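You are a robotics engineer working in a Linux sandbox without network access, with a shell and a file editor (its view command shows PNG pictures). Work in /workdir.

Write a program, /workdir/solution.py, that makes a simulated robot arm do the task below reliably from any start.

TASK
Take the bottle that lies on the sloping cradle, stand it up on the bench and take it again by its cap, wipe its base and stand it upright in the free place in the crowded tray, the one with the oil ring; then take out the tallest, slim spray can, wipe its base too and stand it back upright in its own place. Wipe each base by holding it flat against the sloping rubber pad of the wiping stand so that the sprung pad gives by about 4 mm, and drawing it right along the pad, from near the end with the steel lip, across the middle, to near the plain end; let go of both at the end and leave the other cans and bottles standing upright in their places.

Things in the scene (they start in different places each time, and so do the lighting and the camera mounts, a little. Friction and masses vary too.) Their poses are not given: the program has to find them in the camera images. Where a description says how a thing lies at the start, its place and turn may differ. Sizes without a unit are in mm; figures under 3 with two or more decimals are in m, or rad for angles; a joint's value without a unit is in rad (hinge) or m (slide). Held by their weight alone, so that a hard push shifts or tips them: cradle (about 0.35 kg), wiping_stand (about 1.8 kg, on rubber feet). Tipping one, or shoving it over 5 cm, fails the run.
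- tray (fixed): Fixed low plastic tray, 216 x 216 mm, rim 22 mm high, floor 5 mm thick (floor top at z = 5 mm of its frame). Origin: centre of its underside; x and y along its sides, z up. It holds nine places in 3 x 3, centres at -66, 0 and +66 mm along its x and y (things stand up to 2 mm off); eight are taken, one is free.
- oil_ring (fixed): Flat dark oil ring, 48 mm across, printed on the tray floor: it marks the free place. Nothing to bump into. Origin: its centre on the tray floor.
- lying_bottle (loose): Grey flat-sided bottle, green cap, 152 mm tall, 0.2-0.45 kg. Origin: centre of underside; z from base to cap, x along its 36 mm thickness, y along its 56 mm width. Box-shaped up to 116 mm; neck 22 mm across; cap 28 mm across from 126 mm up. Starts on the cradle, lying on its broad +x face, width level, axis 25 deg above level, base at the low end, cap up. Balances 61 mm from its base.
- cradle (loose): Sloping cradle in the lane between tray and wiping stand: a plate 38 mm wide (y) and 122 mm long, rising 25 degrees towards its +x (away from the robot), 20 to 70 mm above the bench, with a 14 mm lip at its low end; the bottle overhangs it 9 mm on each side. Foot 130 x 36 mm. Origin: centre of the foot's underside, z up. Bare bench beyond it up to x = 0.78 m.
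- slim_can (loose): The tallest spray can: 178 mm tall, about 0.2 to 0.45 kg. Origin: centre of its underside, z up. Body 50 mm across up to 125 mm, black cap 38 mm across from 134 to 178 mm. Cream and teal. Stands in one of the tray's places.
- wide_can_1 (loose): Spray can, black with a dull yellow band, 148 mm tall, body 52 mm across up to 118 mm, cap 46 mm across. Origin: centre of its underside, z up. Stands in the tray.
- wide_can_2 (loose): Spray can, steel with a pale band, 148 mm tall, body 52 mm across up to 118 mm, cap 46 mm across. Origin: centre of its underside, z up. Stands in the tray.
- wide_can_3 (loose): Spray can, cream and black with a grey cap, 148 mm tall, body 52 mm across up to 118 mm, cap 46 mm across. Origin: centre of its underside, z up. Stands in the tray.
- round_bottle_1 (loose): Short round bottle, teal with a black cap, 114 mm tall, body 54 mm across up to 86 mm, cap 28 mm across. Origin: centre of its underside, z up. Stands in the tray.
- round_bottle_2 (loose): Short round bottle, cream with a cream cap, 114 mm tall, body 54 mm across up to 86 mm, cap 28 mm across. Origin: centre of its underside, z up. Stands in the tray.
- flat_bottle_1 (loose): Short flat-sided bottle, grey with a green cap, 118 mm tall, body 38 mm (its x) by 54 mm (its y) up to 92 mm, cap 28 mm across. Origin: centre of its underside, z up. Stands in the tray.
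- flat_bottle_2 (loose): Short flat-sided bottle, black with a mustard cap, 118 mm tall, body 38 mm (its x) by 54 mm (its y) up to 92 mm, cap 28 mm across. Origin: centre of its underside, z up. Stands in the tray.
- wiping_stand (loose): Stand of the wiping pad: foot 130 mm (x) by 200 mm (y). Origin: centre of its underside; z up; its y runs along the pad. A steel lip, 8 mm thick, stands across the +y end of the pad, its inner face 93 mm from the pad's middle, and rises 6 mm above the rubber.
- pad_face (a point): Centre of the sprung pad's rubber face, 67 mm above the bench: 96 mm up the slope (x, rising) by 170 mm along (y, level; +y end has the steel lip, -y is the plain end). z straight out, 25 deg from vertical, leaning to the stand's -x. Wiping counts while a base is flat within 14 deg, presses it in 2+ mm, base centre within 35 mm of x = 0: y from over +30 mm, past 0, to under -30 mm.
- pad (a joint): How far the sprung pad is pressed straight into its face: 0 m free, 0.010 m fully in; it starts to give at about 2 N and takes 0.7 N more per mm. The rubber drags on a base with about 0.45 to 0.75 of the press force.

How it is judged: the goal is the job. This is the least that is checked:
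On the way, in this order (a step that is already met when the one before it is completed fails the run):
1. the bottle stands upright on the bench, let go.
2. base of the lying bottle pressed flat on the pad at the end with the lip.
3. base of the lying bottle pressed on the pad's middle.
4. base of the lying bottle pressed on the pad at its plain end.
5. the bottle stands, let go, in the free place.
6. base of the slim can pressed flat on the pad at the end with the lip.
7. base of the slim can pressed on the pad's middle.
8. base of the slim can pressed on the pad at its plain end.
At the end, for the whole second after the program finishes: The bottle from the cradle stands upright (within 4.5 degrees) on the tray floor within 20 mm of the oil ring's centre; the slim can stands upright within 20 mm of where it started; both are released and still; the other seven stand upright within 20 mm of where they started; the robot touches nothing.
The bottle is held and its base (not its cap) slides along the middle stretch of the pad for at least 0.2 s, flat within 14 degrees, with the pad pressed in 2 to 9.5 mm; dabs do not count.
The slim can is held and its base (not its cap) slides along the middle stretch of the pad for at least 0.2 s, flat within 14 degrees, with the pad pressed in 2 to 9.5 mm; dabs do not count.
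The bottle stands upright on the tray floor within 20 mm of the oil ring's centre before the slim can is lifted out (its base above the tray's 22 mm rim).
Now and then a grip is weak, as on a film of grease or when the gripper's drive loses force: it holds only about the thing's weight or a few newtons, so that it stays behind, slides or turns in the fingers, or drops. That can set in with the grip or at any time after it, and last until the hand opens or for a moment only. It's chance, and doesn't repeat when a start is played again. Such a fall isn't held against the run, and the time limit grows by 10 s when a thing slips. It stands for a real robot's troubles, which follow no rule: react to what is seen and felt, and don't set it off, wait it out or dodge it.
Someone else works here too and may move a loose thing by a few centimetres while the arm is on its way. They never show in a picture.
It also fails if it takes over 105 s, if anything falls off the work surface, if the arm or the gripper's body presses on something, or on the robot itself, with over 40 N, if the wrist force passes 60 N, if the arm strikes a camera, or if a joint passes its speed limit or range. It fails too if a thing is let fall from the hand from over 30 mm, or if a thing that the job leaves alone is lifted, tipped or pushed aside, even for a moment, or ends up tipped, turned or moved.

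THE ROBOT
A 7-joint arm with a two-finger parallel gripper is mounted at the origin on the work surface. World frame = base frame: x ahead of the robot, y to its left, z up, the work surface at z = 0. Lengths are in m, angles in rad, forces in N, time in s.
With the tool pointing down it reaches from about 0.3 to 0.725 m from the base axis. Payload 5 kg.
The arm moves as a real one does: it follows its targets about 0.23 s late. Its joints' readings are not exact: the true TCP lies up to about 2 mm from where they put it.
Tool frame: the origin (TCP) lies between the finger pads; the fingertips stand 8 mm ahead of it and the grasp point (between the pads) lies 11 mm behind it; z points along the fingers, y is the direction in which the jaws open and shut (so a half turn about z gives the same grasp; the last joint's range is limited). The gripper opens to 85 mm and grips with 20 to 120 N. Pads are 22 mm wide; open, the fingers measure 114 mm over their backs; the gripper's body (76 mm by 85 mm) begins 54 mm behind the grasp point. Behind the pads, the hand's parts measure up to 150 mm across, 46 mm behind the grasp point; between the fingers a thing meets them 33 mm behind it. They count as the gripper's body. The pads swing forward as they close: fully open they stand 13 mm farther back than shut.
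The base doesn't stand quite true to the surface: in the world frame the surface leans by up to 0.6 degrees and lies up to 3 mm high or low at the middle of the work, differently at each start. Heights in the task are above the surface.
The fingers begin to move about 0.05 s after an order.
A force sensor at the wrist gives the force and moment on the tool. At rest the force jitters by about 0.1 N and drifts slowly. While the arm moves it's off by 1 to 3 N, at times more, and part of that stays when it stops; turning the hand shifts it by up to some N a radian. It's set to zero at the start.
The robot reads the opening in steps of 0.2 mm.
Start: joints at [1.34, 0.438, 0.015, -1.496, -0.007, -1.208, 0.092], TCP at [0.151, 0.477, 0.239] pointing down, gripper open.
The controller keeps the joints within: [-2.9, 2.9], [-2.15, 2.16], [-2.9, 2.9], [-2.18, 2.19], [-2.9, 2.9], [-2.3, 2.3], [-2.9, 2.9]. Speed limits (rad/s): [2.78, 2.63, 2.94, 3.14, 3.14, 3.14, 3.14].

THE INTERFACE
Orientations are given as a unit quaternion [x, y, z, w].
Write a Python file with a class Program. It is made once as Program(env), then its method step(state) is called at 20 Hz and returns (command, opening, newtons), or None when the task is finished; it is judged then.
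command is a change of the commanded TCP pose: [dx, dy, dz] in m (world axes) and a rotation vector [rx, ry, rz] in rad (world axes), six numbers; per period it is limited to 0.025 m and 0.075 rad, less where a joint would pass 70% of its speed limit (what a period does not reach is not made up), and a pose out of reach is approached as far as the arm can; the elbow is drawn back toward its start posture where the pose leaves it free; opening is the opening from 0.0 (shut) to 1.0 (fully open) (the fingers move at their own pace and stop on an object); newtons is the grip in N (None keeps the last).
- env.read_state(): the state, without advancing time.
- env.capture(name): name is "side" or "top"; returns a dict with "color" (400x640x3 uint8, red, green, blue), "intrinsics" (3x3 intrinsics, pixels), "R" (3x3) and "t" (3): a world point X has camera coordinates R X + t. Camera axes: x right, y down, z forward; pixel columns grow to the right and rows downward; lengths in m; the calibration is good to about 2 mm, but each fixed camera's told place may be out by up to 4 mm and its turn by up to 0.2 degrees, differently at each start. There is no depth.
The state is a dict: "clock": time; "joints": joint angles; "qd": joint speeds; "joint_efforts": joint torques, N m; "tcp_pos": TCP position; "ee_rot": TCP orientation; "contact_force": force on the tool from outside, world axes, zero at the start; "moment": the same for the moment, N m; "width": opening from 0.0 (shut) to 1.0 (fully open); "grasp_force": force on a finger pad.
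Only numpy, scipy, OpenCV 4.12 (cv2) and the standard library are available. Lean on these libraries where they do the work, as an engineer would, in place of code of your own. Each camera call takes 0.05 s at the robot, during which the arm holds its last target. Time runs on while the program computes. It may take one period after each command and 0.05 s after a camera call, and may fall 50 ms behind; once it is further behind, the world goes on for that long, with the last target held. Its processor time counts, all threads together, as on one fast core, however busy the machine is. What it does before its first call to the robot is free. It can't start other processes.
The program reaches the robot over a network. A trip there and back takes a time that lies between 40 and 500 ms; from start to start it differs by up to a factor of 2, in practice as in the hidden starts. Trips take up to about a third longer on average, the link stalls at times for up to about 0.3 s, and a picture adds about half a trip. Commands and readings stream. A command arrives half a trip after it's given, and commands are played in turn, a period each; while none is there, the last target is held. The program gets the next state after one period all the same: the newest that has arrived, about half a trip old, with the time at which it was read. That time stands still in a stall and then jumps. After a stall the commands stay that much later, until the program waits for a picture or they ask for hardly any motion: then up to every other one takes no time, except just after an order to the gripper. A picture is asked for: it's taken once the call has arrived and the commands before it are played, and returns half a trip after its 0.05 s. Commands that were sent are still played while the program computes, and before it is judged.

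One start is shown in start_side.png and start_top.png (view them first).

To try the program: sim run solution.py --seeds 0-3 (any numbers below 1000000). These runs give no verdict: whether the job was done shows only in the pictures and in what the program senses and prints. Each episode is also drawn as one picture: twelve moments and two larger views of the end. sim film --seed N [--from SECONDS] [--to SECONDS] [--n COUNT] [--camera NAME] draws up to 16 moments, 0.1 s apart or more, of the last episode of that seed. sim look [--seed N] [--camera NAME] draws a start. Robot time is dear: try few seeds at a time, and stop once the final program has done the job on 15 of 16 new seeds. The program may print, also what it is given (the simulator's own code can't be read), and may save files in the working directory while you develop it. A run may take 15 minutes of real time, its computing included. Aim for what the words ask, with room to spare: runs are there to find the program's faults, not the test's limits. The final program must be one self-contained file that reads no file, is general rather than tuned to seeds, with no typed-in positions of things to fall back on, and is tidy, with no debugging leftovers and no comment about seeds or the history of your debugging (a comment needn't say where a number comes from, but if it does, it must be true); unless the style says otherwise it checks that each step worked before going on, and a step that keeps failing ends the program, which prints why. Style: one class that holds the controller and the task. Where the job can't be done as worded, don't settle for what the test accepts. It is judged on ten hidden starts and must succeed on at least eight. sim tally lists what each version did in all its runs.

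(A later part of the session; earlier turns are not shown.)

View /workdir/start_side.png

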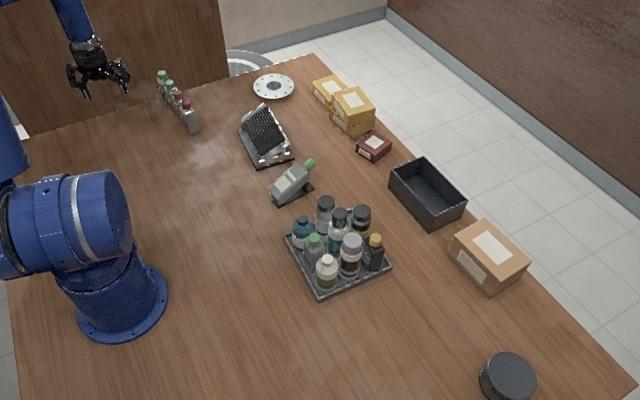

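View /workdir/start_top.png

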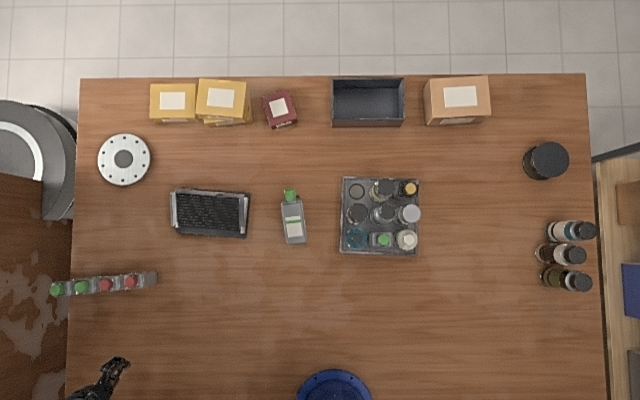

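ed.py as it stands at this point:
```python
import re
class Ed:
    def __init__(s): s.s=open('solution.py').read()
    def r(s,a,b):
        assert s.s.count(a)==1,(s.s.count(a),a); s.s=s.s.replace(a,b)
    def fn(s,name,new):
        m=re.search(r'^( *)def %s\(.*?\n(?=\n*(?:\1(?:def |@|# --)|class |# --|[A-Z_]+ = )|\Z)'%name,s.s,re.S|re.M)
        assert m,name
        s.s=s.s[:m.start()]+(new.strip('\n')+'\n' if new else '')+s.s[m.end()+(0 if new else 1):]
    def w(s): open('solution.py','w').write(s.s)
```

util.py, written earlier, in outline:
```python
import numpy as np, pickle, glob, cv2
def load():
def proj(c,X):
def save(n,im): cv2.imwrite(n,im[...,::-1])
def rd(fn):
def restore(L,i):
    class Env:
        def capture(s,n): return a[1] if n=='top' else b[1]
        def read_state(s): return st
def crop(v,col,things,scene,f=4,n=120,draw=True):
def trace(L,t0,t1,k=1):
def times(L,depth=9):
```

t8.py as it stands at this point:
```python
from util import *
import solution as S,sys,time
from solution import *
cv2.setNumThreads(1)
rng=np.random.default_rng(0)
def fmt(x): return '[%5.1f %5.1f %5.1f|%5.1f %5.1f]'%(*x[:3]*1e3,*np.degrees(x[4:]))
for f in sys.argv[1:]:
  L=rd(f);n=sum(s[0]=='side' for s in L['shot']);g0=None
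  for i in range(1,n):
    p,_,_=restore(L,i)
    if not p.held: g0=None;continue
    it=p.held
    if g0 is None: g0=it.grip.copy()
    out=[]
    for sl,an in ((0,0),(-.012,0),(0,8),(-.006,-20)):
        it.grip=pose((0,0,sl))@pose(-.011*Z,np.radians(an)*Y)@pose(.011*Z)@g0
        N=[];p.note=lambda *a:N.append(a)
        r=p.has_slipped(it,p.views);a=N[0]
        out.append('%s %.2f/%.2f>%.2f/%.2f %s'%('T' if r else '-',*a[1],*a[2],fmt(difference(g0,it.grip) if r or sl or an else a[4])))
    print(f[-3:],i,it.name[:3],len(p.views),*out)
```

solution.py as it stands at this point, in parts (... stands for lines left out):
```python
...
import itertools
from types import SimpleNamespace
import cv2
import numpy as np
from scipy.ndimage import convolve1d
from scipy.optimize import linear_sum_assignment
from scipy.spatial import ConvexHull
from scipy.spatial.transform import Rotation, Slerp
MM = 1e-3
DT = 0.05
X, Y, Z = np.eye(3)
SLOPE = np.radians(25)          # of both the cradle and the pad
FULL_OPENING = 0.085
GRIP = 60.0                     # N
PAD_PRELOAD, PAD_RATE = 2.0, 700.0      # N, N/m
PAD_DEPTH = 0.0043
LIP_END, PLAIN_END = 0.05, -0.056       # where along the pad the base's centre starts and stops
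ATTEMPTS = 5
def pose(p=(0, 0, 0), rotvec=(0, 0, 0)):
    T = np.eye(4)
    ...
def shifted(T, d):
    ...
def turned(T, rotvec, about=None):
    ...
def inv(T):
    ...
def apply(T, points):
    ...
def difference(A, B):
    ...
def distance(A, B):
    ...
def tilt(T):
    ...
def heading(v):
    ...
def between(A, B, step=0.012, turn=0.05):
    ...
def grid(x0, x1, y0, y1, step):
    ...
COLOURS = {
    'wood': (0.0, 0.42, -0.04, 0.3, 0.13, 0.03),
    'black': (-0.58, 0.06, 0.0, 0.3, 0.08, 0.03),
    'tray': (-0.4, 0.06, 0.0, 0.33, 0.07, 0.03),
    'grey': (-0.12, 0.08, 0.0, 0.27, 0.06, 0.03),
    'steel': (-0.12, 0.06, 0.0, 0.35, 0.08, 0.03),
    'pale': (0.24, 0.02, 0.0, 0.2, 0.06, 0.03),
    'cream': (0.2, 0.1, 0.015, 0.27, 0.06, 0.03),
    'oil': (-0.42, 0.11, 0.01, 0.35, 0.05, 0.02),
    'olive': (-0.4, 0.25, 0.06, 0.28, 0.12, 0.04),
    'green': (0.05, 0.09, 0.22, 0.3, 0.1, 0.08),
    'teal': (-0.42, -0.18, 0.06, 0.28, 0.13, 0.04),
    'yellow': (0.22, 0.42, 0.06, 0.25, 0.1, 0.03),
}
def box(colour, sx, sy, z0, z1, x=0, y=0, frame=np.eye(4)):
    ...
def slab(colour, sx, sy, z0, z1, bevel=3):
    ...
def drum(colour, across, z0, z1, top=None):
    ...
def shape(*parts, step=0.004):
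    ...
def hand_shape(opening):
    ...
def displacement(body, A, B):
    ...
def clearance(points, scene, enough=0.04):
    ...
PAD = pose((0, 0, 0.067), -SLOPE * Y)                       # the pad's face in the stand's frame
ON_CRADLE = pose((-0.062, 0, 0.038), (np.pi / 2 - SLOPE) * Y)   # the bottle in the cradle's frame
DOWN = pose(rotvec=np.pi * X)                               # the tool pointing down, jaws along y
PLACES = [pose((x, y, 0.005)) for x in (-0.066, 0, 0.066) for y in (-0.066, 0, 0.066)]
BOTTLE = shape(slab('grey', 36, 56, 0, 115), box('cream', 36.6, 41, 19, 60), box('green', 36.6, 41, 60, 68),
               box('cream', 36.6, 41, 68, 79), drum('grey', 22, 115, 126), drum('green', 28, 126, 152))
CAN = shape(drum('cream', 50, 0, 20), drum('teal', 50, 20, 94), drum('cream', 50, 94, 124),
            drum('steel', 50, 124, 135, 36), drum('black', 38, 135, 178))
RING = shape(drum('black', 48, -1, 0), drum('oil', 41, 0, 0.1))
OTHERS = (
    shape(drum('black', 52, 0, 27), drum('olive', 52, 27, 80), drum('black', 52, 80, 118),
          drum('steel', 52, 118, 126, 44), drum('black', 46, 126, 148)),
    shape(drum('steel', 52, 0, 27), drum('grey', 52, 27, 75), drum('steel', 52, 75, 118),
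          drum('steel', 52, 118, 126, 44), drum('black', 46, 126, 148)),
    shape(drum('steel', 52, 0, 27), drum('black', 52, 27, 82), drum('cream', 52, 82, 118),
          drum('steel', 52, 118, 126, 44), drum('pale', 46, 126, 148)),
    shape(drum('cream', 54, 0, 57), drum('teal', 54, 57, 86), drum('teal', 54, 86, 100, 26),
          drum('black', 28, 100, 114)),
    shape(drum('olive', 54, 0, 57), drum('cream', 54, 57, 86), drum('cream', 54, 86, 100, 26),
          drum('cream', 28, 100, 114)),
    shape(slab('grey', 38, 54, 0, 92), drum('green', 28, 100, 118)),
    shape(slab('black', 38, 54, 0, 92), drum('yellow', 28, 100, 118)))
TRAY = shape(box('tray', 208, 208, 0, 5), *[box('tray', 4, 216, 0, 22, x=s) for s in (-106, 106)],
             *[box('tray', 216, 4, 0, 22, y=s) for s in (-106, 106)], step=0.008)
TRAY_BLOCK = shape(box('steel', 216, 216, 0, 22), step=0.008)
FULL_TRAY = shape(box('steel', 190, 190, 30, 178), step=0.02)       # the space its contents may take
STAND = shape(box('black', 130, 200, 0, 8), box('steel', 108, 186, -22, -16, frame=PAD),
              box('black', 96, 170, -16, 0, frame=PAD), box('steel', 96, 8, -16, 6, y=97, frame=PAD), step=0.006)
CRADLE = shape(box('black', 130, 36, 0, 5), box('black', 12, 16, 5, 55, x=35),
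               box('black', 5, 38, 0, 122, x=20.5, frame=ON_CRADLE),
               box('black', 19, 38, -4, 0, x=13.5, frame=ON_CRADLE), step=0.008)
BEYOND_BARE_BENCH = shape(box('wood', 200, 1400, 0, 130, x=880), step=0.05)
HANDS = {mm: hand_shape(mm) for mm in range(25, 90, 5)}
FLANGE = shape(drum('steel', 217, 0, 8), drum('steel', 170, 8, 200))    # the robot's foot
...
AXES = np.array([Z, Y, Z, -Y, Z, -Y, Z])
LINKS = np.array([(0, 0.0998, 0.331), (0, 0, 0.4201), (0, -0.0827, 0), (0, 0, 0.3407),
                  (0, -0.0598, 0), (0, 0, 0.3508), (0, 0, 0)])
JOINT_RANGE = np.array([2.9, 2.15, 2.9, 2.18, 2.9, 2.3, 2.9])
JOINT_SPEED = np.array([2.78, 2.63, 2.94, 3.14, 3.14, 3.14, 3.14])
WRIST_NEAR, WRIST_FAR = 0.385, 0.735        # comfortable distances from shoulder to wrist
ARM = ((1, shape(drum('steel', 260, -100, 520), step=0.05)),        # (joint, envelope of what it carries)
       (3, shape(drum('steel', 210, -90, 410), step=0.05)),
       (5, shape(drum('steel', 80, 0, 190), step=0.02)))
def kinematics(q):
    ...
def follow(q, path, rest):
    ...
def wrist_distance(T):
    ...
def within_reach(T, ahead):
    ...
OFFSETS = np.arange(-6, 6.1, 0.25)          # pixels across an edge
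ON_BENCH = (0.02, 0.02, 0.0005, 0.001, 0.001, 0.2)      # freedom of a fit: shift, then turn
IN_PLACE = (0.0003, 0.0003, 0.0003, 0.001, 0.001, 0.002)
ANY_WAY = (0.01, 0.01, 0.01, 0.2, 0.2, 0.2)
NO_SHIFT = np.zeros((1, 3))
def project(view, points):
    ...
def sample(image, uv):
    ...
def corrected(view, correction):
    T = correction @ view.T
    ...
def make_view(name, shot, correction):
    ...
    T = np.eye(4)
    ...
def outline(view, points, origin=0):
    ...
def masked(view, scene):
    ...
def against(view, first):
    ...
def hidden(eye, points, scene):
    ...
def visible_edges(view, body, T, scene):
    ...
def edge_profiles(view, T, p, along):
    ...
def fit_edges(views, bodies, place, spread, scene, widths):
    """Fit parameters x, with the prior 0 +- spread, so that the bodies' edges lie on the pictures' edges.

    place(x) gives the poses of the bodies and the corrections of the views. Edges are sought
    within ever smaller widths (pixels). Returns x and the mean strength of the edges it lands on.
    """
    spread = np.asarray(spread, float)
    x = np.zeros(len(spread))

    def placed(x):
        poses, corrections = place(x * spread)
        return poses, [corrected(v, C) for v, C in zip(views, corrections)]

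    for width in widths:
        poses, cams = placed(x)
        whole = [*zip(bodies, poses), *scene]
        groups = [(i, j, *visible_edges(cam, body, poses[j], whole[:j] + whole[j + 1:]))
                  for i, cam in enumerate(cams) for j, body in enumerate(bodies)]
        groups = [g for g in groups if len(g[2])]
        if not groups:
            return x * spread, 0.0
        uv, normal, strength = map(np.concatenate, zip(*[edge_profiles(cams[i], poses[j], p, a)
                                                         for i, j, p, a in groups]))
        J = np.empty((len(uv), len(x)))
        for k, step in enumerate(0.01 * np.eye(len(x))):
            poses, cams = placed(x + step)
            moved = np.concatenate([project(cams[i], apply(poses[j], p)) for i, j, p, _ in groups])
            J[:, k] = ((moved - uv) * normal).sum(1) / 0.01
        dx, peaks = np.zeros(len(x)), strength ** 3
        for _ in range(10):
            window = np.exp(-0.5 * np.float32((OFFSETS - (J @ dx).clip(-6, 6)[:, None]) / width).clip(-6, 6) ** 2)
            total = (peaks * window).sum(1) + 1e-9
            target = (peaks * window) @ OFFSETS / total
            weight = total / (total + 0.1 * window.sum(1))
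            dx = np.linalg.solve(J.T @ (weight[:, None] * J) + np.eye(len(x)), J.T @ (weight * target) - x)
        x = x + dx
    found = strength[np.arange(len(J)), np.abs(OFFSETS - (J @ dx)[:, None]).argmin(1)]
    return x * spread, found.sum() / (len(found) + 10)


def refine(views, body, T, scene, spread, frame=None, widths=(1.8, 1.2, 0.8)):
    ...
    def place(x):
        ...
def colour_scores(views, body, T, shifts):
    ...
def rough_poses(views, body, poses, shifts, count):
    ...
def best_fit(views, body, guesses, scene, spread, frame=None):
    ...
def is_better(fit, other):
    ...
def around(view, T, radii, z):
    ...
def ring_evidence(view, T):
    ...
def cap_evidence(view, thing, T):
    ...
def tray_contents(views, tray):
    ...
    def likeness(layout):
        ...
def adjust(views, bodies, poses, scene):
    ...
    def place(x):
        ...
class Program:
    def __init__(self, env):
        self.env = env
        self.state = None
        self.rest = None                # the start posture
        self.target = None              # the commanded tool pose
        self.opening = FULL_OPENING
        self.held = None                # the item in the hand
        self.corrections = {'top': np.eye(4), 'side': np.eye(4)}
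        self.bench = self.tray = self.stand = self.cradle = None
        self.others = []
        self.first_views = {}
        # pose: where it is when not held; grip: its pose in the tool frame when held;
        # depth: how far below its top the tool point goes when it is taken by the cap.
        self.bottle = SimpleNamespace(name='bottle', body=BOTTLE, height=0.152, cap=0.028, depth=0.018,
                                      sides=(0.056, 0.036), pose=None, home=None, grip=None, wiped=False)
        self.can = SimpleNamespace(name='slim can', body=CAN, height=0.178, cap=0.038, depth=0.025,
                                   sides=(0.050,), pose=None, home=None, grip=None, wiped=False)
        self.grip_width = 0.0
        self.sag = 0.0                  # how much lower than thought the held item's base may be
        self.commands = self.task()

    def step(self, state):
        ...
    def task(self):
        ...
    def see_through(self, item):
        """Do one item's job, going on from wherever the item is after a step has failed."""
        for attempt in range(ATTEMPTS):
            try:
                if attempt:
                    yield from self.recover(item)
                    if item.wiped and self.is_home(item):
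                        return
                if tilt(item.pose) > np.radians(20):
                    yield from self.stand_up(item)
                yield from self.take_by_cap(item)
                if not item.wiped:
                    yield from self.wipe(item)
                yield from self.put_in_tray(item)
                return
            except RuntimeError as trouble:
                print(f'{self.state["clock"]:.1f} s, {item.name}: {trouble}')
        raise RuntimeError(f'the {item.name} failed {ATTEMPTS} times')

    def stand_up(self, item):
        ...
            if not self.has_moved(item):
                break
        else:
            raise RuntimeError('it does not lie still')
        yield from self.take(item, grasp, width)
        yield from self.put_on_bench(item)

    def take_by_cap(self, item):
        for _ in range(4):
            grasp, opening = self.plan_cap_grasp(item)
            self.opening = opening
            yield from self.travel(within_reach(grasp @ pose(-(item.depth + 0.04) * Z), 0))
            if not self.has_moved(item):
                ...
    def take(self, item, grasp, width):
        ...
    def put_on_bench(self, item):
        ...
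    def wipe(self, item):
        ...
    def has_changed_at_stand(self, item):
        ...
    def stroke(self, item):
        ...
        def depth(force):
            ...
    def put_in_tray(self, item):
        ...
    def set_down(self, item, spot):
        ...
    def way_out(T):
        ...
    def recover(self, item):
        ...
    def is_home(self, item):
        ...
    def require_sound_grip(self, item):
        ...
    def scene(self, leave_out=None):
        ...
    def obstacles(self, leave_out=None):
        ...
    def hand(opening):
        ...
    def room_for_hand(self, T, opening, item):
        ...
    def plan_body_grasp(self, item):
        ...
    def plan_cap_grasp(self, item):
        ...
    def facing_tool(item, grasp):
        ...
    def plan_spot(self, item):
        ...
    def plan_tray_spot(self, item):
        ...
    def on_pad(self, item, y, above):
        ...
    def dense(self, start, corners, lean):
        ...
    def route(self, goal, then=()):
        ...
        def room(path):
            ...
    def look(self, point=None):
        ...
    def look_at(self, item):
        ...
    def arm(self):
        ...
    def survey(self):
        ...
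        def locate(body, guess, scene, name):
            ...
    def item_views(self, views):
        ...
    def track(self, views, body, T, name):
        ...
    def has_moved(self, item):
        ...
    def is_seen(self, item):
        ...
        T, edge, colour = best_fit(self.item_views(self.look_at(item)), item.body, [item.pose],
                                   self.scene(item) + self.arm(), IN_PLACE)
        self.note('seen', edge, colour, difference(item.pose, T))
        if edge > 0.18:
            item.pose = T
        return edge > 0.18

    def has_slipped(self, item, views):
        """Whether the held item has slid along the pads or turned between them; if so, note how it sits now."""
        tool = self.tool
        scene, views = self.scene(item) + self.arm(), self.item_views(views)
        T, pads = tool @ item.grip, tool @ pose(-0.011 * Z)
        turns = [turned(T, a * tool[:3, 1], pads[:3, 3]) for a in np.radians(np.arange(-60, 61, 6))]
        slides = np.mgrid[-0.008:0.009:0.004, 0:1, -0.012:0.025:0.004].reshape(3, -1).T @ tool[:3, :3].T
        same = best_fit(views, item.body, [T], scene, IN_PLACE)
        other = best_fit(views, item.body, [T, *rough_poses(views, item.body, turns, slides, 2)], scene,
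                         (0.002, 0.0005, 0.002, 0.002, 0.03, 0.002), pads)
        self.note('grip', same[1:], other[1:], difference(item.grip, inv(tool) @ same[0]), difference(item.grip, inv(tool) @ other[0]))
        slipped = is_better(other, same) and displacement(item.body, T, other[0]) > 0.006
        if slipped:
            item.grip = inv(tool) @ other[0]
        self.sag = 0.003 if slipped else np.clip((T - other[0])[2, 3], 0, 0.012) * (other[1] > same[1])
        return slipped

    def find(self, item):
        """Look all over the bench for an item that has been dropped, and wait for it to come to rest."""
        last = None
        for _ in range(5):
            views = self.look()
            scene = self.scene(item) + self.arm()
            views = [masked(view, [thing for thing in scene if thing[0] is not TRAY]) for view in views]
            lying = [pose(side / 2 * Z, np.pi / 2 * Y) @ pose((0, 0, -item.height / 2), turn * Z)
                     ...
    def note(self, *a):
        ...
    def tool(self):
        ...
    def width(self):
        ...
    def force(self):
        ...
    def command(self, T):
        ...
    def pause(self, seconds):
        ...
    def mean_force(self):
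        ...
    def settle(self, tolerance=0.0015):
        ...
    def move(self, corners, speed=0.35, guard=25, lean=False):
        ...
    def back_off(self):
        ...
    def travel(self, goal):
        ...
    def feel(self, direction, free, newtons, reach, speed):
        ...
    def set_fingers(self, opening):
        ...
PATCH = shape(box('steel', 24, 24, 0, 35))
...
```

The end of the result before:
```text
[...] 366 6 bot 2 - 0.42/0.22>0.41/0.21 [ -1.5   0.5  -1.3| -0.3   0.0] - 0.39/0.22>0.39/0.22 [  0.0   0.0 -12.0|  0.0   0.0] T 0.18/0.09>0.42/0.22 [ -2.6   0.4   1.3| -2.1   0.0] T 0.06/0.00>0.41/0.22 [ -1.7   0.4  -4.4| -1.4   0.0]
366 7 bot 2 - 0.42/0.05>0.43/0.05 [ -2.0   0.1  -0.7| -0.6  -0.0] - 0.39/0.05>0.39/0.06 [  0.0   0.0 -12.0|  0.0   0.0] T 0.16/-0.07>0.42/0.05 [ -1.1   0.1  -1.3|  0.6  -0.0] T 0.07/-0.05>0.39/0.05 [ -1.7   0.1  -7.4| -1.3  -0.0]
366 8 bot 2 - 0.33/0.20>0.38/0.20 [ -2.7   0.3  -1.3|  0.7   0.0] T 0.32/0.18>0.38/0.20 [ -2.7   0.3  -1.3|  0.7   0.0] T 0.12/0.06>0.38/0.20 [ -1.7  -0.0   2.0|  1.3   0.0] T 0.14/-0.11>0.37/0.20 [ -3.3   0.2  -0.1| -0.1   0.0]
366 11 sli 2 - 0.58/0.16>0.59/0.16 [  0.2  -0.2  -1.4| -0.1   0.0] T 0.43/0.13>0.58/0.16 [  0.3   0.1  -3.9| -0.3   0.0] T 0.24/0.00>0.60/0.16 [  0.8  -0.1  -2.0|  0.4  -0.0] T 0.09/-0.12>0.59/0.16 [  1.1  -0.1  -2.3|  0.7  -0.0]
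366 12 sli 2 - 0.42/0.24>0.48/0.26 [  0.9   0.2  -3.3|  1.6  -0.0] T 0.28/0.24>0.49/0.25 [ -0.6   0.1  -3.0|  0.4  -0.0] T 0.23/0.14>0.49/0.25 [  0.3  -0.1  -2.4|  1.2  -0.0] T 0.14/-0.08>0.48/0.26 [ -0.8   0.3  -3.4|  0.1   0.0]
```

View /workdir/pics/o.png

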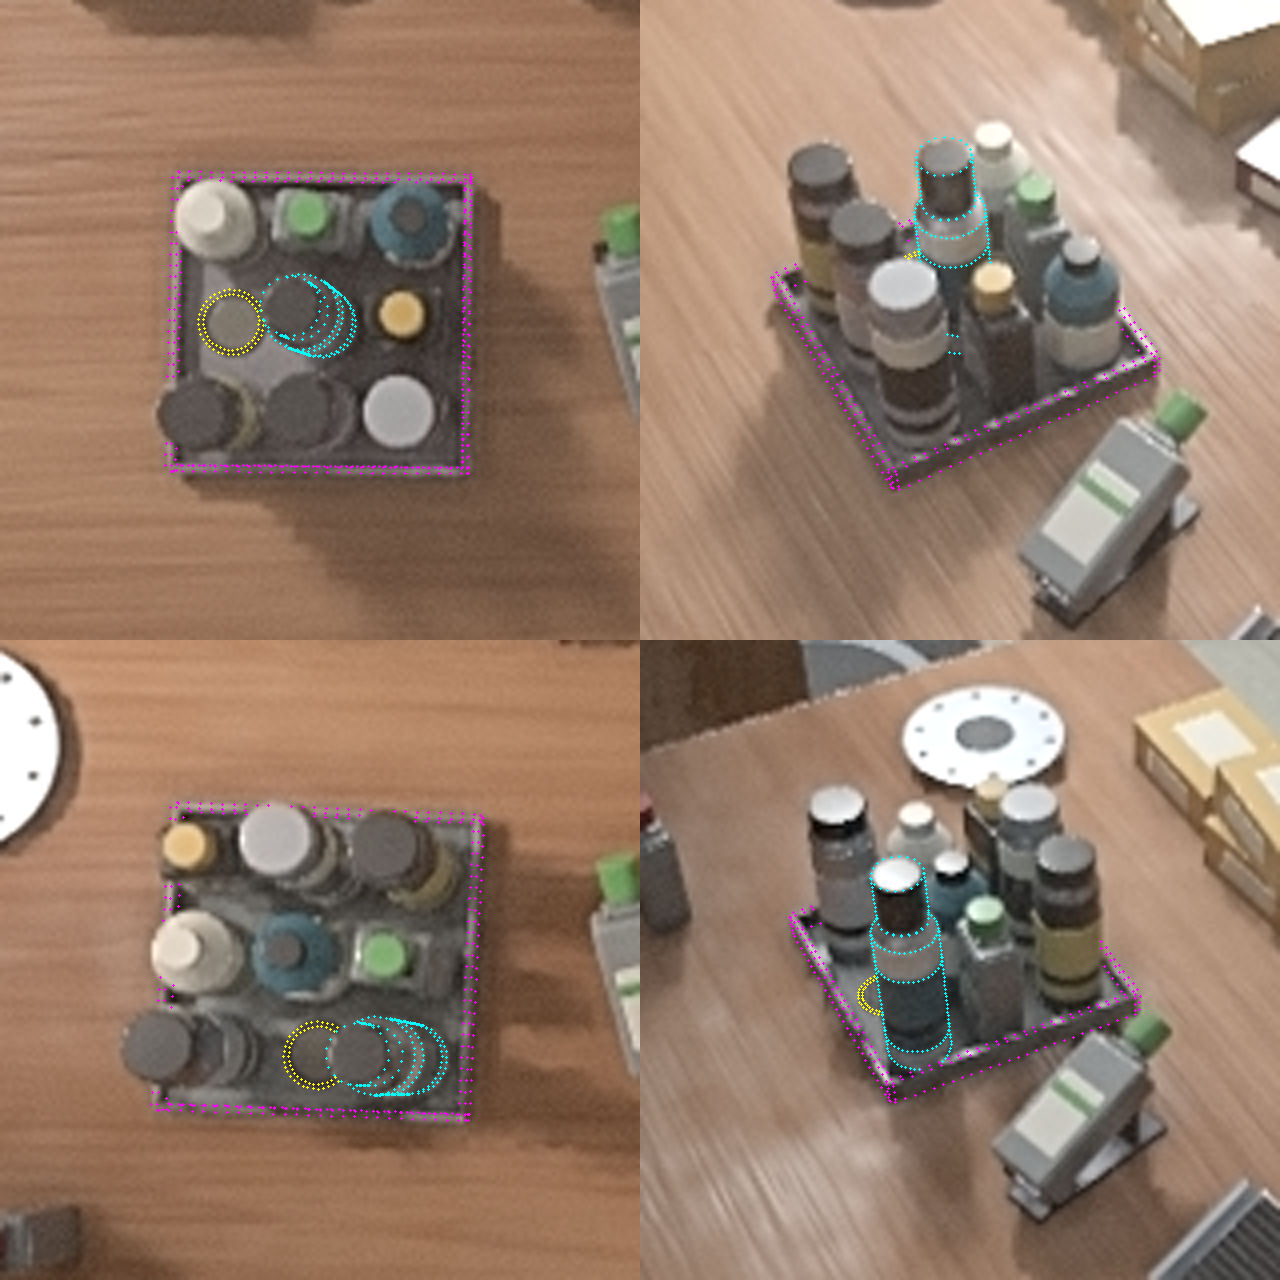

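```bash
cd /workdir; python3 - <<'E'
from ed import *
e=Ed()
e.s=re.sub(r".*if DBG is not None.*\n","",e.s).replace("DBG=None\n","")
e.r("""    return x * spread, found.sum() / (len(found) + 10)
""","""    lengthwise = np.concatenate([np.abs(along[:, 2]) > 0.99 for *_, along in groups])
    kinds = [found[kind] for kind in (lengthwise, ~lengthwise) if kind.sum() > 0.15 * len(found)]
    return x * spread, np.mean([kind.sum() / (len(kind) + 5) for kind in kinds])
""")
e.r("Returns x and the mean strength of the edges it lands on.","Returns x and the mean strength of the edges it lands on,\n    in which edges along and across the bodies' axes count alike.")
e.fn('has_slipped','''
    def has_slipped(self, item, views):
        """Whether the held item has slid along the pads or turned between them; if so, note how it sits now."""
        tool = self.tool
        scene, views = self.scene(item) + self.arm(), self.item_views(views)
        T, pads = tool @ item.grip, tool @ pose(-0.011 * Z)
        turns = [turned(T, a * tool[:3, 1], pads[:3, 3]) for a in np.radians(np.arange(-60, 61, 6))]
        slides = np.mgrid[-0.008:0.009:0.004, 0:1, -0.012:0.025:0.004].reshape(3, -1).T @ tool[:3, :3].T
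        freedom = (0.001, 0.0005, 0.001, 0.002, 0.02, 0.002)
        same = best_fit(views, item.body, [T], scene, IN_PLACE)
        other = best_fit(views, item.body, [T, *rough_poses(views, item.body, turns, slides, 2)], scene, freedom, pads)
        along = [other[0] @ pose(d * Z) for d in (0, -0.007, 0.007, -0.014, 0.014)]
        other = best_fit(views, item.body, along, scene, freedom, pads)
        self.note('grip', same[1:], other[1:], difference(item.grip, inv(tool) @ same[0]), difference(item.grip, inv(tool) @ other[0]))
        slipped = is_better(other, same) and displacement(item.body, T, other[0]) > 0.009
        if slipped:
            item.grip = inv(tool) @ other[0]
        self.doubt = 0.006 if slipped else max(self.doubt, min((T - other[0])[:3, 3] @ T[:3, 2], 0.012))
        return slipped
''')
e.r("self.sag = 0.0 ","self.doubt = 0.0")
e.r("= 0.0                 # how much lower","= 0.0                # how much lower")
e.s=e.s.replace("self.sag","self.doubt")
e.w()
E
export OPENBLAS_NUM_THREADS=1; python3 t8.py 21190436 21190415 21190410 21190380 20783366 | cut -c1-178
cat > t9.py <<'E'
from util import *
import solution as S,sys,time
from solution import *
cv2.setNumThreads(1)
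def fmt(x): return '[%5.1f %5.1f|%5.1f]'%(*x[:2]*1e3,np.degrees(x[5]))
for f in sys.argv[1:]:
  L=rd(f);n=sum(s[0]=='side' for s in L['shot'])
  for i in range(1,n):
    p,_,_=restore(L,i)
    if p.held: continue
    it=p.can if p.bottle.wiped and 'take_by_cap' in p.where or p.can.wiped else p.bottle
    T=it.pose;out=[fmt(difference(T,refine(p.item_views(p.views),it.body,T,p.scene(it)+p.arm(),(.001,.001,1e-4,1e-4,1e-4,.002))[0]))]
    for d in ((0,0,0),(.02,.0,.0),(-.015,.025,.15)):
        G=shifted(turned(T,d[2]*Z),(d[0],d[1],0));N=[];p.note=lambda *a:N.append(a)
        try:R=p.track(p.views,it.body,G,'')
        except RuntimeError: R=G;out.append('LOST')
        a=N[0];out.append('%s %.2f/%.2f>%.2f/%.2f %s'%('T' if R is not G else '-',*a[2],*a[3],fmt(difference(T,R) if R is not G else a[5])))
    print(f[-3:],i,it.name[:3],len(p.views),p.where[:11],*out)
E
python3 t9.py 21190436 21190415 21190410 21190380 20783366
```

```text
436 2 bot 2 - 0.26/0.12>0.43/0.12 [ -7.4  -0.7  -3.7| -1.1  -0.0] T 0.32/0.12>0.43/0.12 [ -7.4  -0.7  -3.7| -1.1  -0.0] T 0.27/0.09>0.43/0.13 [ -6.9  -0.8  -3.4| -0.8  -0.0] T 0.
436 3 bot 2 - 0.26/0.09>0.44/0.13 [ -7.6  -0.5  -3.9| -1.0  -0.0] T 0.34/0.11>0.44/0.13 [ -7.6  -0.5  -3.9| -1.0  -0.0] T 0.26/0.10>0.44/0.12 [ -7.1  -0.5  -3.6| -0.6   0.0] T 0.
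436 8 bot 2 - 0.42/0.23>0.43/0.24 [ -1.5  -1.1  -0.9| -0.7  -0.0] - 0.39/0.23>0.43/0.24 [  0.0   0.0 -12.0|  0.0   0.0] T 0.15/0.09>0.43/0.23 [ -1.0  -1.0  -1.4|  0.2  -0.0] T 0.
436 9 bot 2 - 0.44/0.22>0.47/0.22 [ -1.8  -0.0  -0.9| -1.0  -0.0] - 0.43/0.23>0.47/0.22 [  0.0   0.0 -12.0|  0.0   0.0] T 0.14/0.05>0.47/0.22 [ -1.5  -0.0  -1.2| -0.4   0.0] T 0.
436 10 bot 1 - 0.27/0.30>0.30/0.33 [  2.3   0.6  -6.1|  0.5   0.0] - 0.25/0.34>0.30/0.33 [  0.0   0.0 -12.0|  0.0   0.0] T 0.17/0.18>0.31/0.31 [  3.8  -0.3  -0.6|  1.4   0.0] T 0
436 13 sli 2 - 0.52/0.26>0.56/0.26 [ -2.5   0.2  -2.3| -0.7   0.0] T 0.43/0.23>0.56/0.26 [ -2.5   0.2  -2.3| -0.7   0.0] T 0.20/0.03>0.56/0.25 [ -2.3   0.0  -1.3| -0.3   0.0] T 0
436 14 sli 2 - 0.51/0.20>0.56/0.20 [ -4.8  -0.1   0.7| -1.2  -0.0] T 0.41/0.17>0.57/0.20 [ -3.8  -0.1  -1.5| -0.6   0.0] T 0.15/-0.01>0.57/0.20 [ -4.4  -0.1   0.7| -0.8   0.0] T 
436 15 sli 1 - 0.39/0.25>0.40/0.28 [  3.3   2.4  -7.7|  0.0   0.0] - 0.26/0.25>0.40/0.29 [  0.0   0.0 -12.0|  0.0   0.0] T 0.18/0.11>0.41/0.27 [  2.9   0.6  -5.1|  0.7   0.0] T 0
415 2 bot 2 T 0.36/0.11>0.48/0.13 [ -8.6  -1.6   1.4| -0.8  -0.0] T 0.32/0.12>0.47/0.13 [ -8.7  -1.1  -1.5| -1.4  -0.0] T 0.32/0.09>0.47/0.13 [ -8.1  -1.1  -1.2| -1.1  -0.0] T 0.
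415 5 bot 2 - 0.37/0.12>0.42/0.13 [ -7.3   2.3   5.6| -2.6   0.0] - 0.41/0.13>0.43/0.13 [  0.0   0.0 -12.0|  0.0   0.0] T 0.14/-0.03>0.41/0.13 [ -5.7   1.9   4.7| -1.0   0.0] T 0
415 6 bot 2 - 0.39/0.15>0.44/0.16 [ -2.3  -1.2  -7.9| -1.5  -0.0] - 0.39/0.15>0.44/0.17 [  0.0   0.0 -12.0|  0.0   0.0] T 0.12/-0.01>0.43/0.17 [ -3.0  -1.2  -8.0| -2.7  -0.0] T 0
415 7 bot 1 - 0.50/0.34>0.51/0.37 [ -0.7   0.3  -7.4|  0.7  -0.0] - 0.48/0.35>0.51/0.37 [  0.0   0.0 -12.0|  0.0   0.0] T 0.28/0.08>0.49/0.36 [  0.1   0.5  -7.9|  1.8  -0.0] T 0.
415 10 sli 2 - 0.52/0.16>0.54/0.16 [ -0.5   0.4  -3.7| -0.2   0.0] - 0.47/0.14>0.54/0.16 [  0.0   0.0 -12.0|  0.0   0.0] T 0.18/-0.02>0.55/0.16 [ -0.1   0.3  -3.6|  0.3   0.0] T 
415 11 sli 2 - 0.49/0.16>0.55/0.17 [ -1.0   1.1  -3.3|  0.1  -0.0] - 0.49/0.16>0.55/0.17 [  0.0   0.0 -12.0|  0.0   0.0] T 0.19/-0.03>0.54/0.17 [ -1.0   1.1  -3.4|  0.1   0.0] T 
415 12 sli 2 - 0.47/0.15>0.51/0.17 [ -3.2  -0.2   0.8| -0.9   0.0] T 0.35/0.12>0.52/0.15 [ -2.4  -0.1  -0.1| -0.2  -0.0] T 0.19/-0.02>0.52/0.16 [ -2.8  -0.2   0.8| -0.5  -0.0] T 
415 13 sli 1 - 0.55/0.27>0.55/0.27 [ -0.7   0.2  -0.7| -0.5  -0.0] T 0.43/0.21>0.55/0.26 [ -0.6   1.1  -1.8| -0.2  -0.0] T 0.25/0.01>0.55/0.26 [ -1.1   0.1  -0.6| -0.9   0.0] T 0
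410 2 bot 2 - 0.29/0.18>0.37/0.18 [ -4.5  -1.3  -0.7| -0.6  -0.0] T 0.24/0.16>0.37/0.18 [ -4.5  -1.3  -0.7| -0.6  -0.0] T 0.23/0.15>0.36/0.18 [ -3.7  -1.3  -0.1| -0.1  -0.0] T 0.
410 5 bot 2 - 0.31/0.18>0.34/0.23 [  2.3  -1.4 -15.1|  2.1   0.0] - 0.32/0.22>0.33/0.23 [  0.0   0.0 -12.0|  0.0   0.0] T 0.18/0.07>0.34/0.23 [  2.9  -1.2 -18.7|  2.6   0.0] T 0.
410 6 bot 2 - 0.36/0.16>0.43/0.19 [ -2.7  -2.1  -3.4|  1.1  -0.0] T 0.35/0.18>0.43/0.19 [ -2.7  -2.1  -3.4|  1.1  -0.0] T 0.32/0.05>0.44/0.19 [ -2.1  -2.1  -4.2|  2.2  -0.0] T 0.
410 7 bot 1 - 0.24/0.38>0.29/0.42 [ -3.6   0.4  -6.9|  0.1  -0.0] - 0.19/0.37>0.29/0.44 [  0.0   0.0 -12.0|  0.0   0.0] T 0.11/0.19>0.30/0.44 [ -3.1   0.7  -7.5|  1.1  -0.0] T 0.
380 2 bot 2 - 0.49/0.15>0.53/0.14 [ -1.3  -0.9  -1.9|  0.1   0.0] T 0.38/0.12>0.53/0.14 [ -1.3  -0.9  -1.9|  0.1   0.0] T 0.34/0.14>0.53/0.13 [  0.1  -0.3  -3.7|  0.1   0.1] T 0.
380 6 bot 2 - 0.27/0.07>0.30/0.13 [  1.4  -1.1  18.3| -2.4  -0.1] - 0.25/0.07>0.30/0.14 [  0.0   0.0 -12.0|  0.0   0.0] - 0.26/0.08>0.29/0.14 [ 20.3   0.0  -1.4|  8.0  -0.0] T 0.
380 7 bot 1 T 0.15/0.04>0.39/0.18 [ 10.7  -0.0  -5.1|  0.4   0.0] T 0.16/0.09>0.38/0.19 [ 10.5  -0.1  -6.3|  0.1   0.0] - 0.37/0.11>0.39/0.20 [ 20.3   0.0  -1.4|  8.0  -0.0] T 0.
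380 8 bot 1 T 0.19/0.14>0.36/0.15 [ 21.1   0.1  -6.4|  7.8   0.0] T 0.21/0.17>0.32/0.18 [ 18.2  -0.0  -7.2|  6.2   0.0] - 0.34/0.13>0.32/0.18 [ 20.3   0.0  -1.4|  8.0  -0.0] T 0.
380 13 bot 2 - 0.42/0.20>0.43/0.22 [  1.0  -0.1 -12.3| -0.7  -0.1] - 0.41/0.20>0.43/0.22 [  0.0   0.0 -12.0|  0.0   0.0] T 0.19/0.16>0.41/0.24 [  1.7  -0.5 -15.2|  0.9  -0.0] T 0
380 14 bot 2 - 0.56/0.23>0.56/0.23 [ -1.7  -0.6   0.2| -0.6  -0.0] - 0.53/0.23>0.56/0.23 [  0.0   0.0 -12.0|  0.0   0.0] T 0.23/0.14>0.56/0.24 [ -1.1  -0.5  -0.2|  0.1  -0.0] T 0
380 15 bot 1 - 0.33/0.13>0.35/0.15 [  1.2   0.3 -11.6|  2.8  -0.0] - 0.34/0.13>0.36/0.15 [  0.0   0.0 -12.0|  0.0   0.0] T 0.16/0.11>0.36/0.15 [  0.1   0.1  -7.9|  1.4  -0.0] T 0
380 18 sli 2 - 0.53/0.31>0.54/0.31 [  1.0  -0.4  -1.2|  0.4  -0.0] T 0.42/0.24>0.54/0.32 [  1.0   0.2  -2.4|  0.1  -0.0] T 0.29/0.21>0.54/0.31 [  1.1  -0.4  -1.2|  0.5  -0.0] T 0
380 19 sli 2 - 0.60/0.27>0.62/0.28 [  1.7  -0.1  -1.9|  0.4  -0.0] T 0.47/0.20>0.63/0.27 [  1.8   0.3  -2.8|  0.3  -0.0] T 0.35/0.18>0.62/0.27 [  2.0  -0.1  -1.9|  0.7  -0.0] T 0
380 20 sli 1 - 0.53/0.38>0.54/0.38 [ -4.7  -0.7  -4.3| -0.4   0.0] T 0.42/0.29>0.54/0.38 [ -4.7  -0.7  -4.3| -0.4   0.0] T 0.40/0.31>0.53/0.40 [  0.3   0.5   3.4| -1.3   0.0] T 0
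366 2 bot 2 - 0.45/0.10>0.45/0.11 [  4.9   0.1  -4.2|  0.1  -0.0] T 0.29/0.07>0.45/0.11 [  1.9   0.1  -3.2| -0.4  -0.0] T 0.32/0.10>0.45/0.10 [  3.1   0.1   3.2|  2.1   0.0] T 0.
366 5 bot 2 - 0.44/0.21>0.44/0.21 [ -1.4  -0.2  -0.4| -0.3  -0.0] - 0.41/0.21>0.45/0.20 [  0.0   0.0 -12.0|  0.0   0.0] T 0.15/0.06>0.44/0.20 [ -0.9  -0.1  -0.9|  0.6  -0.0] T 0.
366 6 bot 2 - 0.43/0.22>0.43/0.21 [ -1.6   0.7  -0.7| -0.5   0.0] - 0.40/0.22>0.43/0.21 [  0.0   0.0 -12.0|  0.0   0.0] T 0.18/0.09>0.43/0.20 [ -1.6   0.6   1.4| -0.2   0.0] T 0.
366 7 bot 2 - 0.42/0.05>0.43/0.05 [ -2.1   0.2  -0.4| -0.7  -0.0] - 0.39/0.05>0.44/0.05 [  0.0   0.0 -12.0|  0.0   0.0] T 0.15/-0.07>0.42/0.05 [ -1.6   0.1  -0.8|  0.1  -0.0] T 0
366 8 bot 2 - 0.34/0.20>0.39/0.20 [ -3.0   0.1   1.9|  0.2   0.0] - 0.33/0.18>0.36/0.20 [  0.0   0.0 -12.0|  0.0   0.0] T 0.12/0.06>0.39/0.20 [ -2.4  -0.1   1.6|  0.7   0.0] T 0.
366 11 sli 2 - 0.57/0.16>0.57/0.16 [  0.2  -0.3  -1.2| -0.1   0.0] T 0.46/0.13>0.57/0.16 [  0.2  -0.3  -1.2| -0.1   0.0] T 0.23/0.00>0.59/0.16 [  0.7  -0.3  -1.1|  0.3  -0.0] T 0
366 12 sli 2 - 0.42/0.24>0.47/0.25 [ -0.5   0.4  -3.2|  0.4   0.0] T 0.31/0.24>0.47/0.25 [ -0.5   0.4  -3.2|  0.4   0.0] T 0.23/0.14>0.48/0.25 [  0.3   0.9  -3.9|  1.0  -0.0] T 0
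436 1 bot 1 stand_up/tr [  0.6   0.4|  0.0] - 0.33/0.20>0.35/0.20 [  1.0   0.6|  0.3] T 0.17/0.06>0.35/0.20 [  1.0   0.6|  0.3] T 0.08/-0.35>0.34/0.21 [  1.0   0.7|  0.1]
436 4 bot 2 stand_up/pu [  1.3   1.3| -0.0] - 0.36/0.05>0.40/0.07 [  2.4   2.2| -1.1] T 0.17/-0.21>0.40/0.07 [  2.7   2.0| -3.0] T 0.08/-0.09>0.39/0.07 [  2.6   2.1| -2.3]
436 5 bot 1 take_by_cap [  1.4   0.2| -0.0] - 0.27/0.26>0.30/0.30 [  3.9   1.8| -4.3] T 0.09/-0.07>0.30/0.30 [  3.9   1.8| -4.3] T 0.03/-0.38>0.30/0.30 [  3.9   1.7| -4.3]
436 6 bot 1 recover/set [  1.5  -0.4| -0.0] - 0.27/0.26>0.30/0.29 [  3.0   0.1| -3.2] T 0.08/-0.10>0.30/0.29 [  3.0   0.1| -3.2] T 0.03/-0.40>0.30/0.29 [  3.0   0.1| -3.2]
436 7 bot 1 take_by_cap [  1.5  -0.4| -0.0] - 0.27/0.27>0.29/0.29 [  3.2   0.3| -3.4] T 0.09/-0.06>0.29/0.29 [  3.2   0.3| -3.4] T 0.03/-0.39>0.29/0.29 [  3.2   0.2| -3.5]
436 11 bot 1 put_in_tray [  1.1  -0.6| -0.0] - 0.30/0.15>0.35/0.13 [ -3.5   0.1|-16.6] T 0.10/-0.12>0.35/0.13 [ -3.5   0.1|-16.6] T 0.11/-0.13>0.35/0.13 [ -3.5   0.1|-16.6]
436 12 sli 1 take_by_cap [ -0.0   0.3| -0.0] - 0.35/-0.01>0.36/0.00 [ -0.1   0.6|-14.4] T 0.16/-0.11>0.36/0.00 [ -0.1   0.6|-14.4] T 0.11/-0.22>0.36/0.01 [ -0.1   0.6|-13.9]
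436 16 sli 1 put_in_tray [  1.2   1.7| -0.0] - 0.31/0.01>0.32/0.02 [  1.9   2.7|  7.3] T 0.15/-0.09>0.32/0.02 [  1.9   2.7|  7.3] T 0.10/-0.19>0.32/0.02 [  2.0   2.7|  0.6]
415 1 bot 1 stand_up/tr [  0.6  -0.2|  0.0] - 0.45/0.19>0.46/0.20 [  1.1  -0.6|  0.6] T 0.32/0.08>0.46/0.20 [  1.0  -0.5|  0.4] T 0.18/-0.26>0.46/0.20 [  1.0  -0.9|  0.9]
415 3 bot 2 stand_up/pu [ -0.8   2.5| -0.0] - 0.43/0.15>0.48/0.17 [ -0.7   3.2| -3.2] T 0.13/-0.18>0.48/0.17 [ -0.7   3.2| -2.6] T 0.17/0.02>0.48/0.17 [ -0.7   3.2| -2.6]
415 4 bot 1 take_by_cap [ -0.6   1.6| -0.0] - 0.45/0.37>0.49/0.40 [  0.1   3.0| -0.3] T 0.14/-0.10>0.49/0.40 [  0.1   3.0| -0.3] T 0.07/-0.21>0.49/0.40 [  0.1   3.0| -0.3]
415 8 bot 1 put_in_tray [ -0.1   0.4| -0.0] - 0.43/0.06>0.44/0.05 [  0.2   1.5| -1.6] T 0.24/-0.43>0.36/0.06 [-15.0 -20.3|-27.1] T 0.17/-0.30>0.35/0.08 [-18.5 -22.0|-22.9]
415 9 sli 1 take_by_cap [  0.6  -0.3| -0.0] - 0.53/0.07>0.54/0.06 [  0.7  -0.4| -2.4] T 0.20/-0.13>0.53/0.06 [  0.7  -0.4|  5.3] T 0.19/-0.21>0.53/0.07 [  0.8  -0.4|  3.5]
415 14 sli 1 put_in_tray [  0.9   0.5| -0.0] - 0.52/0.08>0.54/0.09 [  1.3   0.8|-11.0] T 0.20/-0.15>0.54/0.09 [  1.3   0.8|-11.0] T 0.16/-0.18>0.54/0.09 [  1.3   0.8|-10.7]
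410 1 bot 1 stand_up/tr [  0.4  -0.2|  0.0] - 0.32/0.26>0.33/0.27 [  0.7  -0.4|  0.2] T 0.19/0.18>0.33/0.27 [  0.7  -0.4|  0.2] T 0.03/-0.40>0.33/0.27 [  0.7  -0.4|  0.2]
410 3 bot 2 stand_up/pu [ -1.2   1.3| -0.0] - 0.30/0.18>0.36/0.18 [ -1.4   1.7| -2.3] T 0.15/-0.13>0.36/0.18 [ -1.4   1.7| -2.3] T 0.11/-0.02>0.36/0.18 [ -1.4   1.7| -2.2]
410 4 bot 1 take_by_cap [ -0.4   0.7| -0.0] - 0.24/0.53>0.25/0.54 [  0.3   1.6| -3.0] T 0.07/0.12>0.25/0.54 [  0.3   1.6| -3.0] T 0.06/-0.19>0.26/0.54 [  0.2   1.7| -2.3]
380 1 bot 1 stand_up/tr [  0.3   0.1|  0.0] - 0.37/0.11>0.38/0.11 [  0.5  -0.2|  0.3] T 0.18/0.07>0.37/0.11 [  0.5  -0.0|  0.2] T 0.08/-0.16>0.38/0.11 [  0.5  -0.2|  0.3]
380 3 bot 2 stand_up/pu [ -2.2   1.8| -0.0] - 0.47/0.12>0.49/0.12 [ -2.7   2.1|  0.2] T 0.16/-0.11>0.48/0.12 [ -2.7   2.1|  0.4] T 0.18/-0.02>0.49/0.12 [ -2.7   2.1|  0.5]
380 4 bot 1 take_by_cap [ -1.3   1.3| -0.0] - 0.49/0.28>0.49/0.27 [ -1.4   1.8| -1.3] T 0.12/0.05>0.41/0.30 [-19.2 -22.0| -9.2] T 0.16/-0.02>0.40/0.28 [-14.9 -19.0| 67.4]
380 5 bot 1 take_by_cap [  0.3  -0.3|  0.0] - 0.45/0.16>0.47/0.26 [  6.4  -4.3| 26.1] T 0.29/0.18>0.48/0.26 [  6.3  -4.3| 25.8] T 0.07/-0.09>0.40/0.26 [-25.9 -48.9| 15.3]
380 9 bot 1 recover/put [ -3.4   1.8| -0.0] T 0.18/0.18>0.39/0.23 [-11.1   5.3| 25.7] T 0.07/-0.47>0.39/0.23 [-11.0   5.4| 25.5] T 0.16/0.04>0.39/0.23 [-11.0   5.5| 25.5]
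380 10 bot 1 take_by_cap [ -3.4   1.7| -0.0] T 0.17/0.15>0.40/0.17 [-10.9   5.0| 25.2] T 0.08/-0.44>0.40/0.18 [-11.0   4.6| 25.6] T 0.17/-0.01>0.40/0.18 [-11.0   4.7| 25.7]
380 11 bot 1 take_by_cap [ -0.4  -0.1|  0.0] T 0.25/0.11>0.40/0.18 [-22.0 -33.7| 30.7] T 0.10/-0.36>0.40/0.18 [-22.0 -33.7| 30.7] T 0.28/-0.15>0.40/0.19 [-22.1 -33.9| 30.4]
380 12 bot 1 take_by_cap [  0.1  -0.1|  0.0] - 0.39/0.20>0.40/0.19 [  0.4   0.5|  4.3] T 0.09/-0.14>0.39/0.20 [  0.3   0.2|  2.8] T 0.12/-0.45>0.40/0.19 [  0.4   0.4|  3.8]
380 16 bot 1 put_in_tray [  0.9  -0.5|  0.0] - 0.33/0.16>0.35/0.24 [ -5.2   0.1|-35.6] T 0.17/-0.01>0.35/0.24 [ -5.2   0.1|-35.6] T 0.14/-0.09>0.32/0.24 [ -7.2   2.3|-28.1]
380 17 sli 1 take_by_cap [ -0.6  -0.2| -0.0] - 0.50/-0.03>0.50/-0.01 [ -0.7  -0.3|-25.2] T 0.08/-0.21>0.50/-0.01 [ -0.7  -0.3|-25.2] T 0.16/-0.31>0.50/-0.03 [ -1.0  -0.4| 31.2]
380 21 sli 1 put_in_tray [  0.8  -0.6|  0.0] - 0.49/0.00>0.49/0.00 [  0.9  -0.7|  0.1] T 0.11/-0.26>0.50/0.00 [  0.9  -0.7|  0.1] T 0.16/-0.28>0.49/0.01 [  0.8  -0.9| 32.6]
366 1 bot 2 stand_up/tr [  0.3  -0.1|  0.0] - 0.38/0.17>0.39/0.17 [  0.5  -0.8|  0.7] T 0.11/0.03>0.39/0.17 [  0.5  -0.8|  0.7] T 0.10/-0.16>0.39/0.17 [  0.5  -0.9|  0.7]
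366 3 bot 2 stand_up/pu [ -2.2  -1.1| -0.0] - 0.37/0.15>0.45/0.14 [ -3.2  -1.6|  0.3] T 0.17/-0.10>0.45/0.14 [ -3.1  -1.7| -1.1] T 0.16/0.04>0.45/0.14 [ -3.2  -1.6| -0.1]
366 4 bot 2 take_by_cap [ -1.7  -1.5| -0.0] - 0.28/0.29>0.35/0.27 [ -3.7  -4.8| -2.8] T 0.08/-0.04>0.35/0.27 [ -3.7  -4.9| -3.3] T 0.09/-0.06>0.35/0.27 [ -3.7  -4.8| -2.8]
366 9 bot 2 put_in_tray [ -1.1  -0.4| -0.0] T 0.29/0.03>0.38/0.04 [ -3.1  -5.8| -8.9] T 0.13/-0.14>0.35/0.07 [ -2.1  -6.7|-30.5] T 0.12/-0.16>0.37/0.04 [ -3.2  -6.0| -8.4]
366 10 sli 2 take_by_cap [  0.5  -0.5|  0.0] - 0.44/0.15>0.45/0.17 [  0.4  -0.8| 26.7] T 0.14/0.01>0.45/0.17 [  0.4  -0.8| 26.7] T 0.13/-0.07>0.45/0.17 [  0.4  -0.7| 28.8]
366 13 sli 2 put_in_tray [  1.6   0.5|  0.0] - 0.47/0.16>0.49/0.16 [  2.1   0.8| 14.7] T 0.19/0.05>0.49/0.16 [  2.1   0.8| 14.7] T 0.12/-0.03>0.48/0.16 [  2.3   1.0|-15.7]
```

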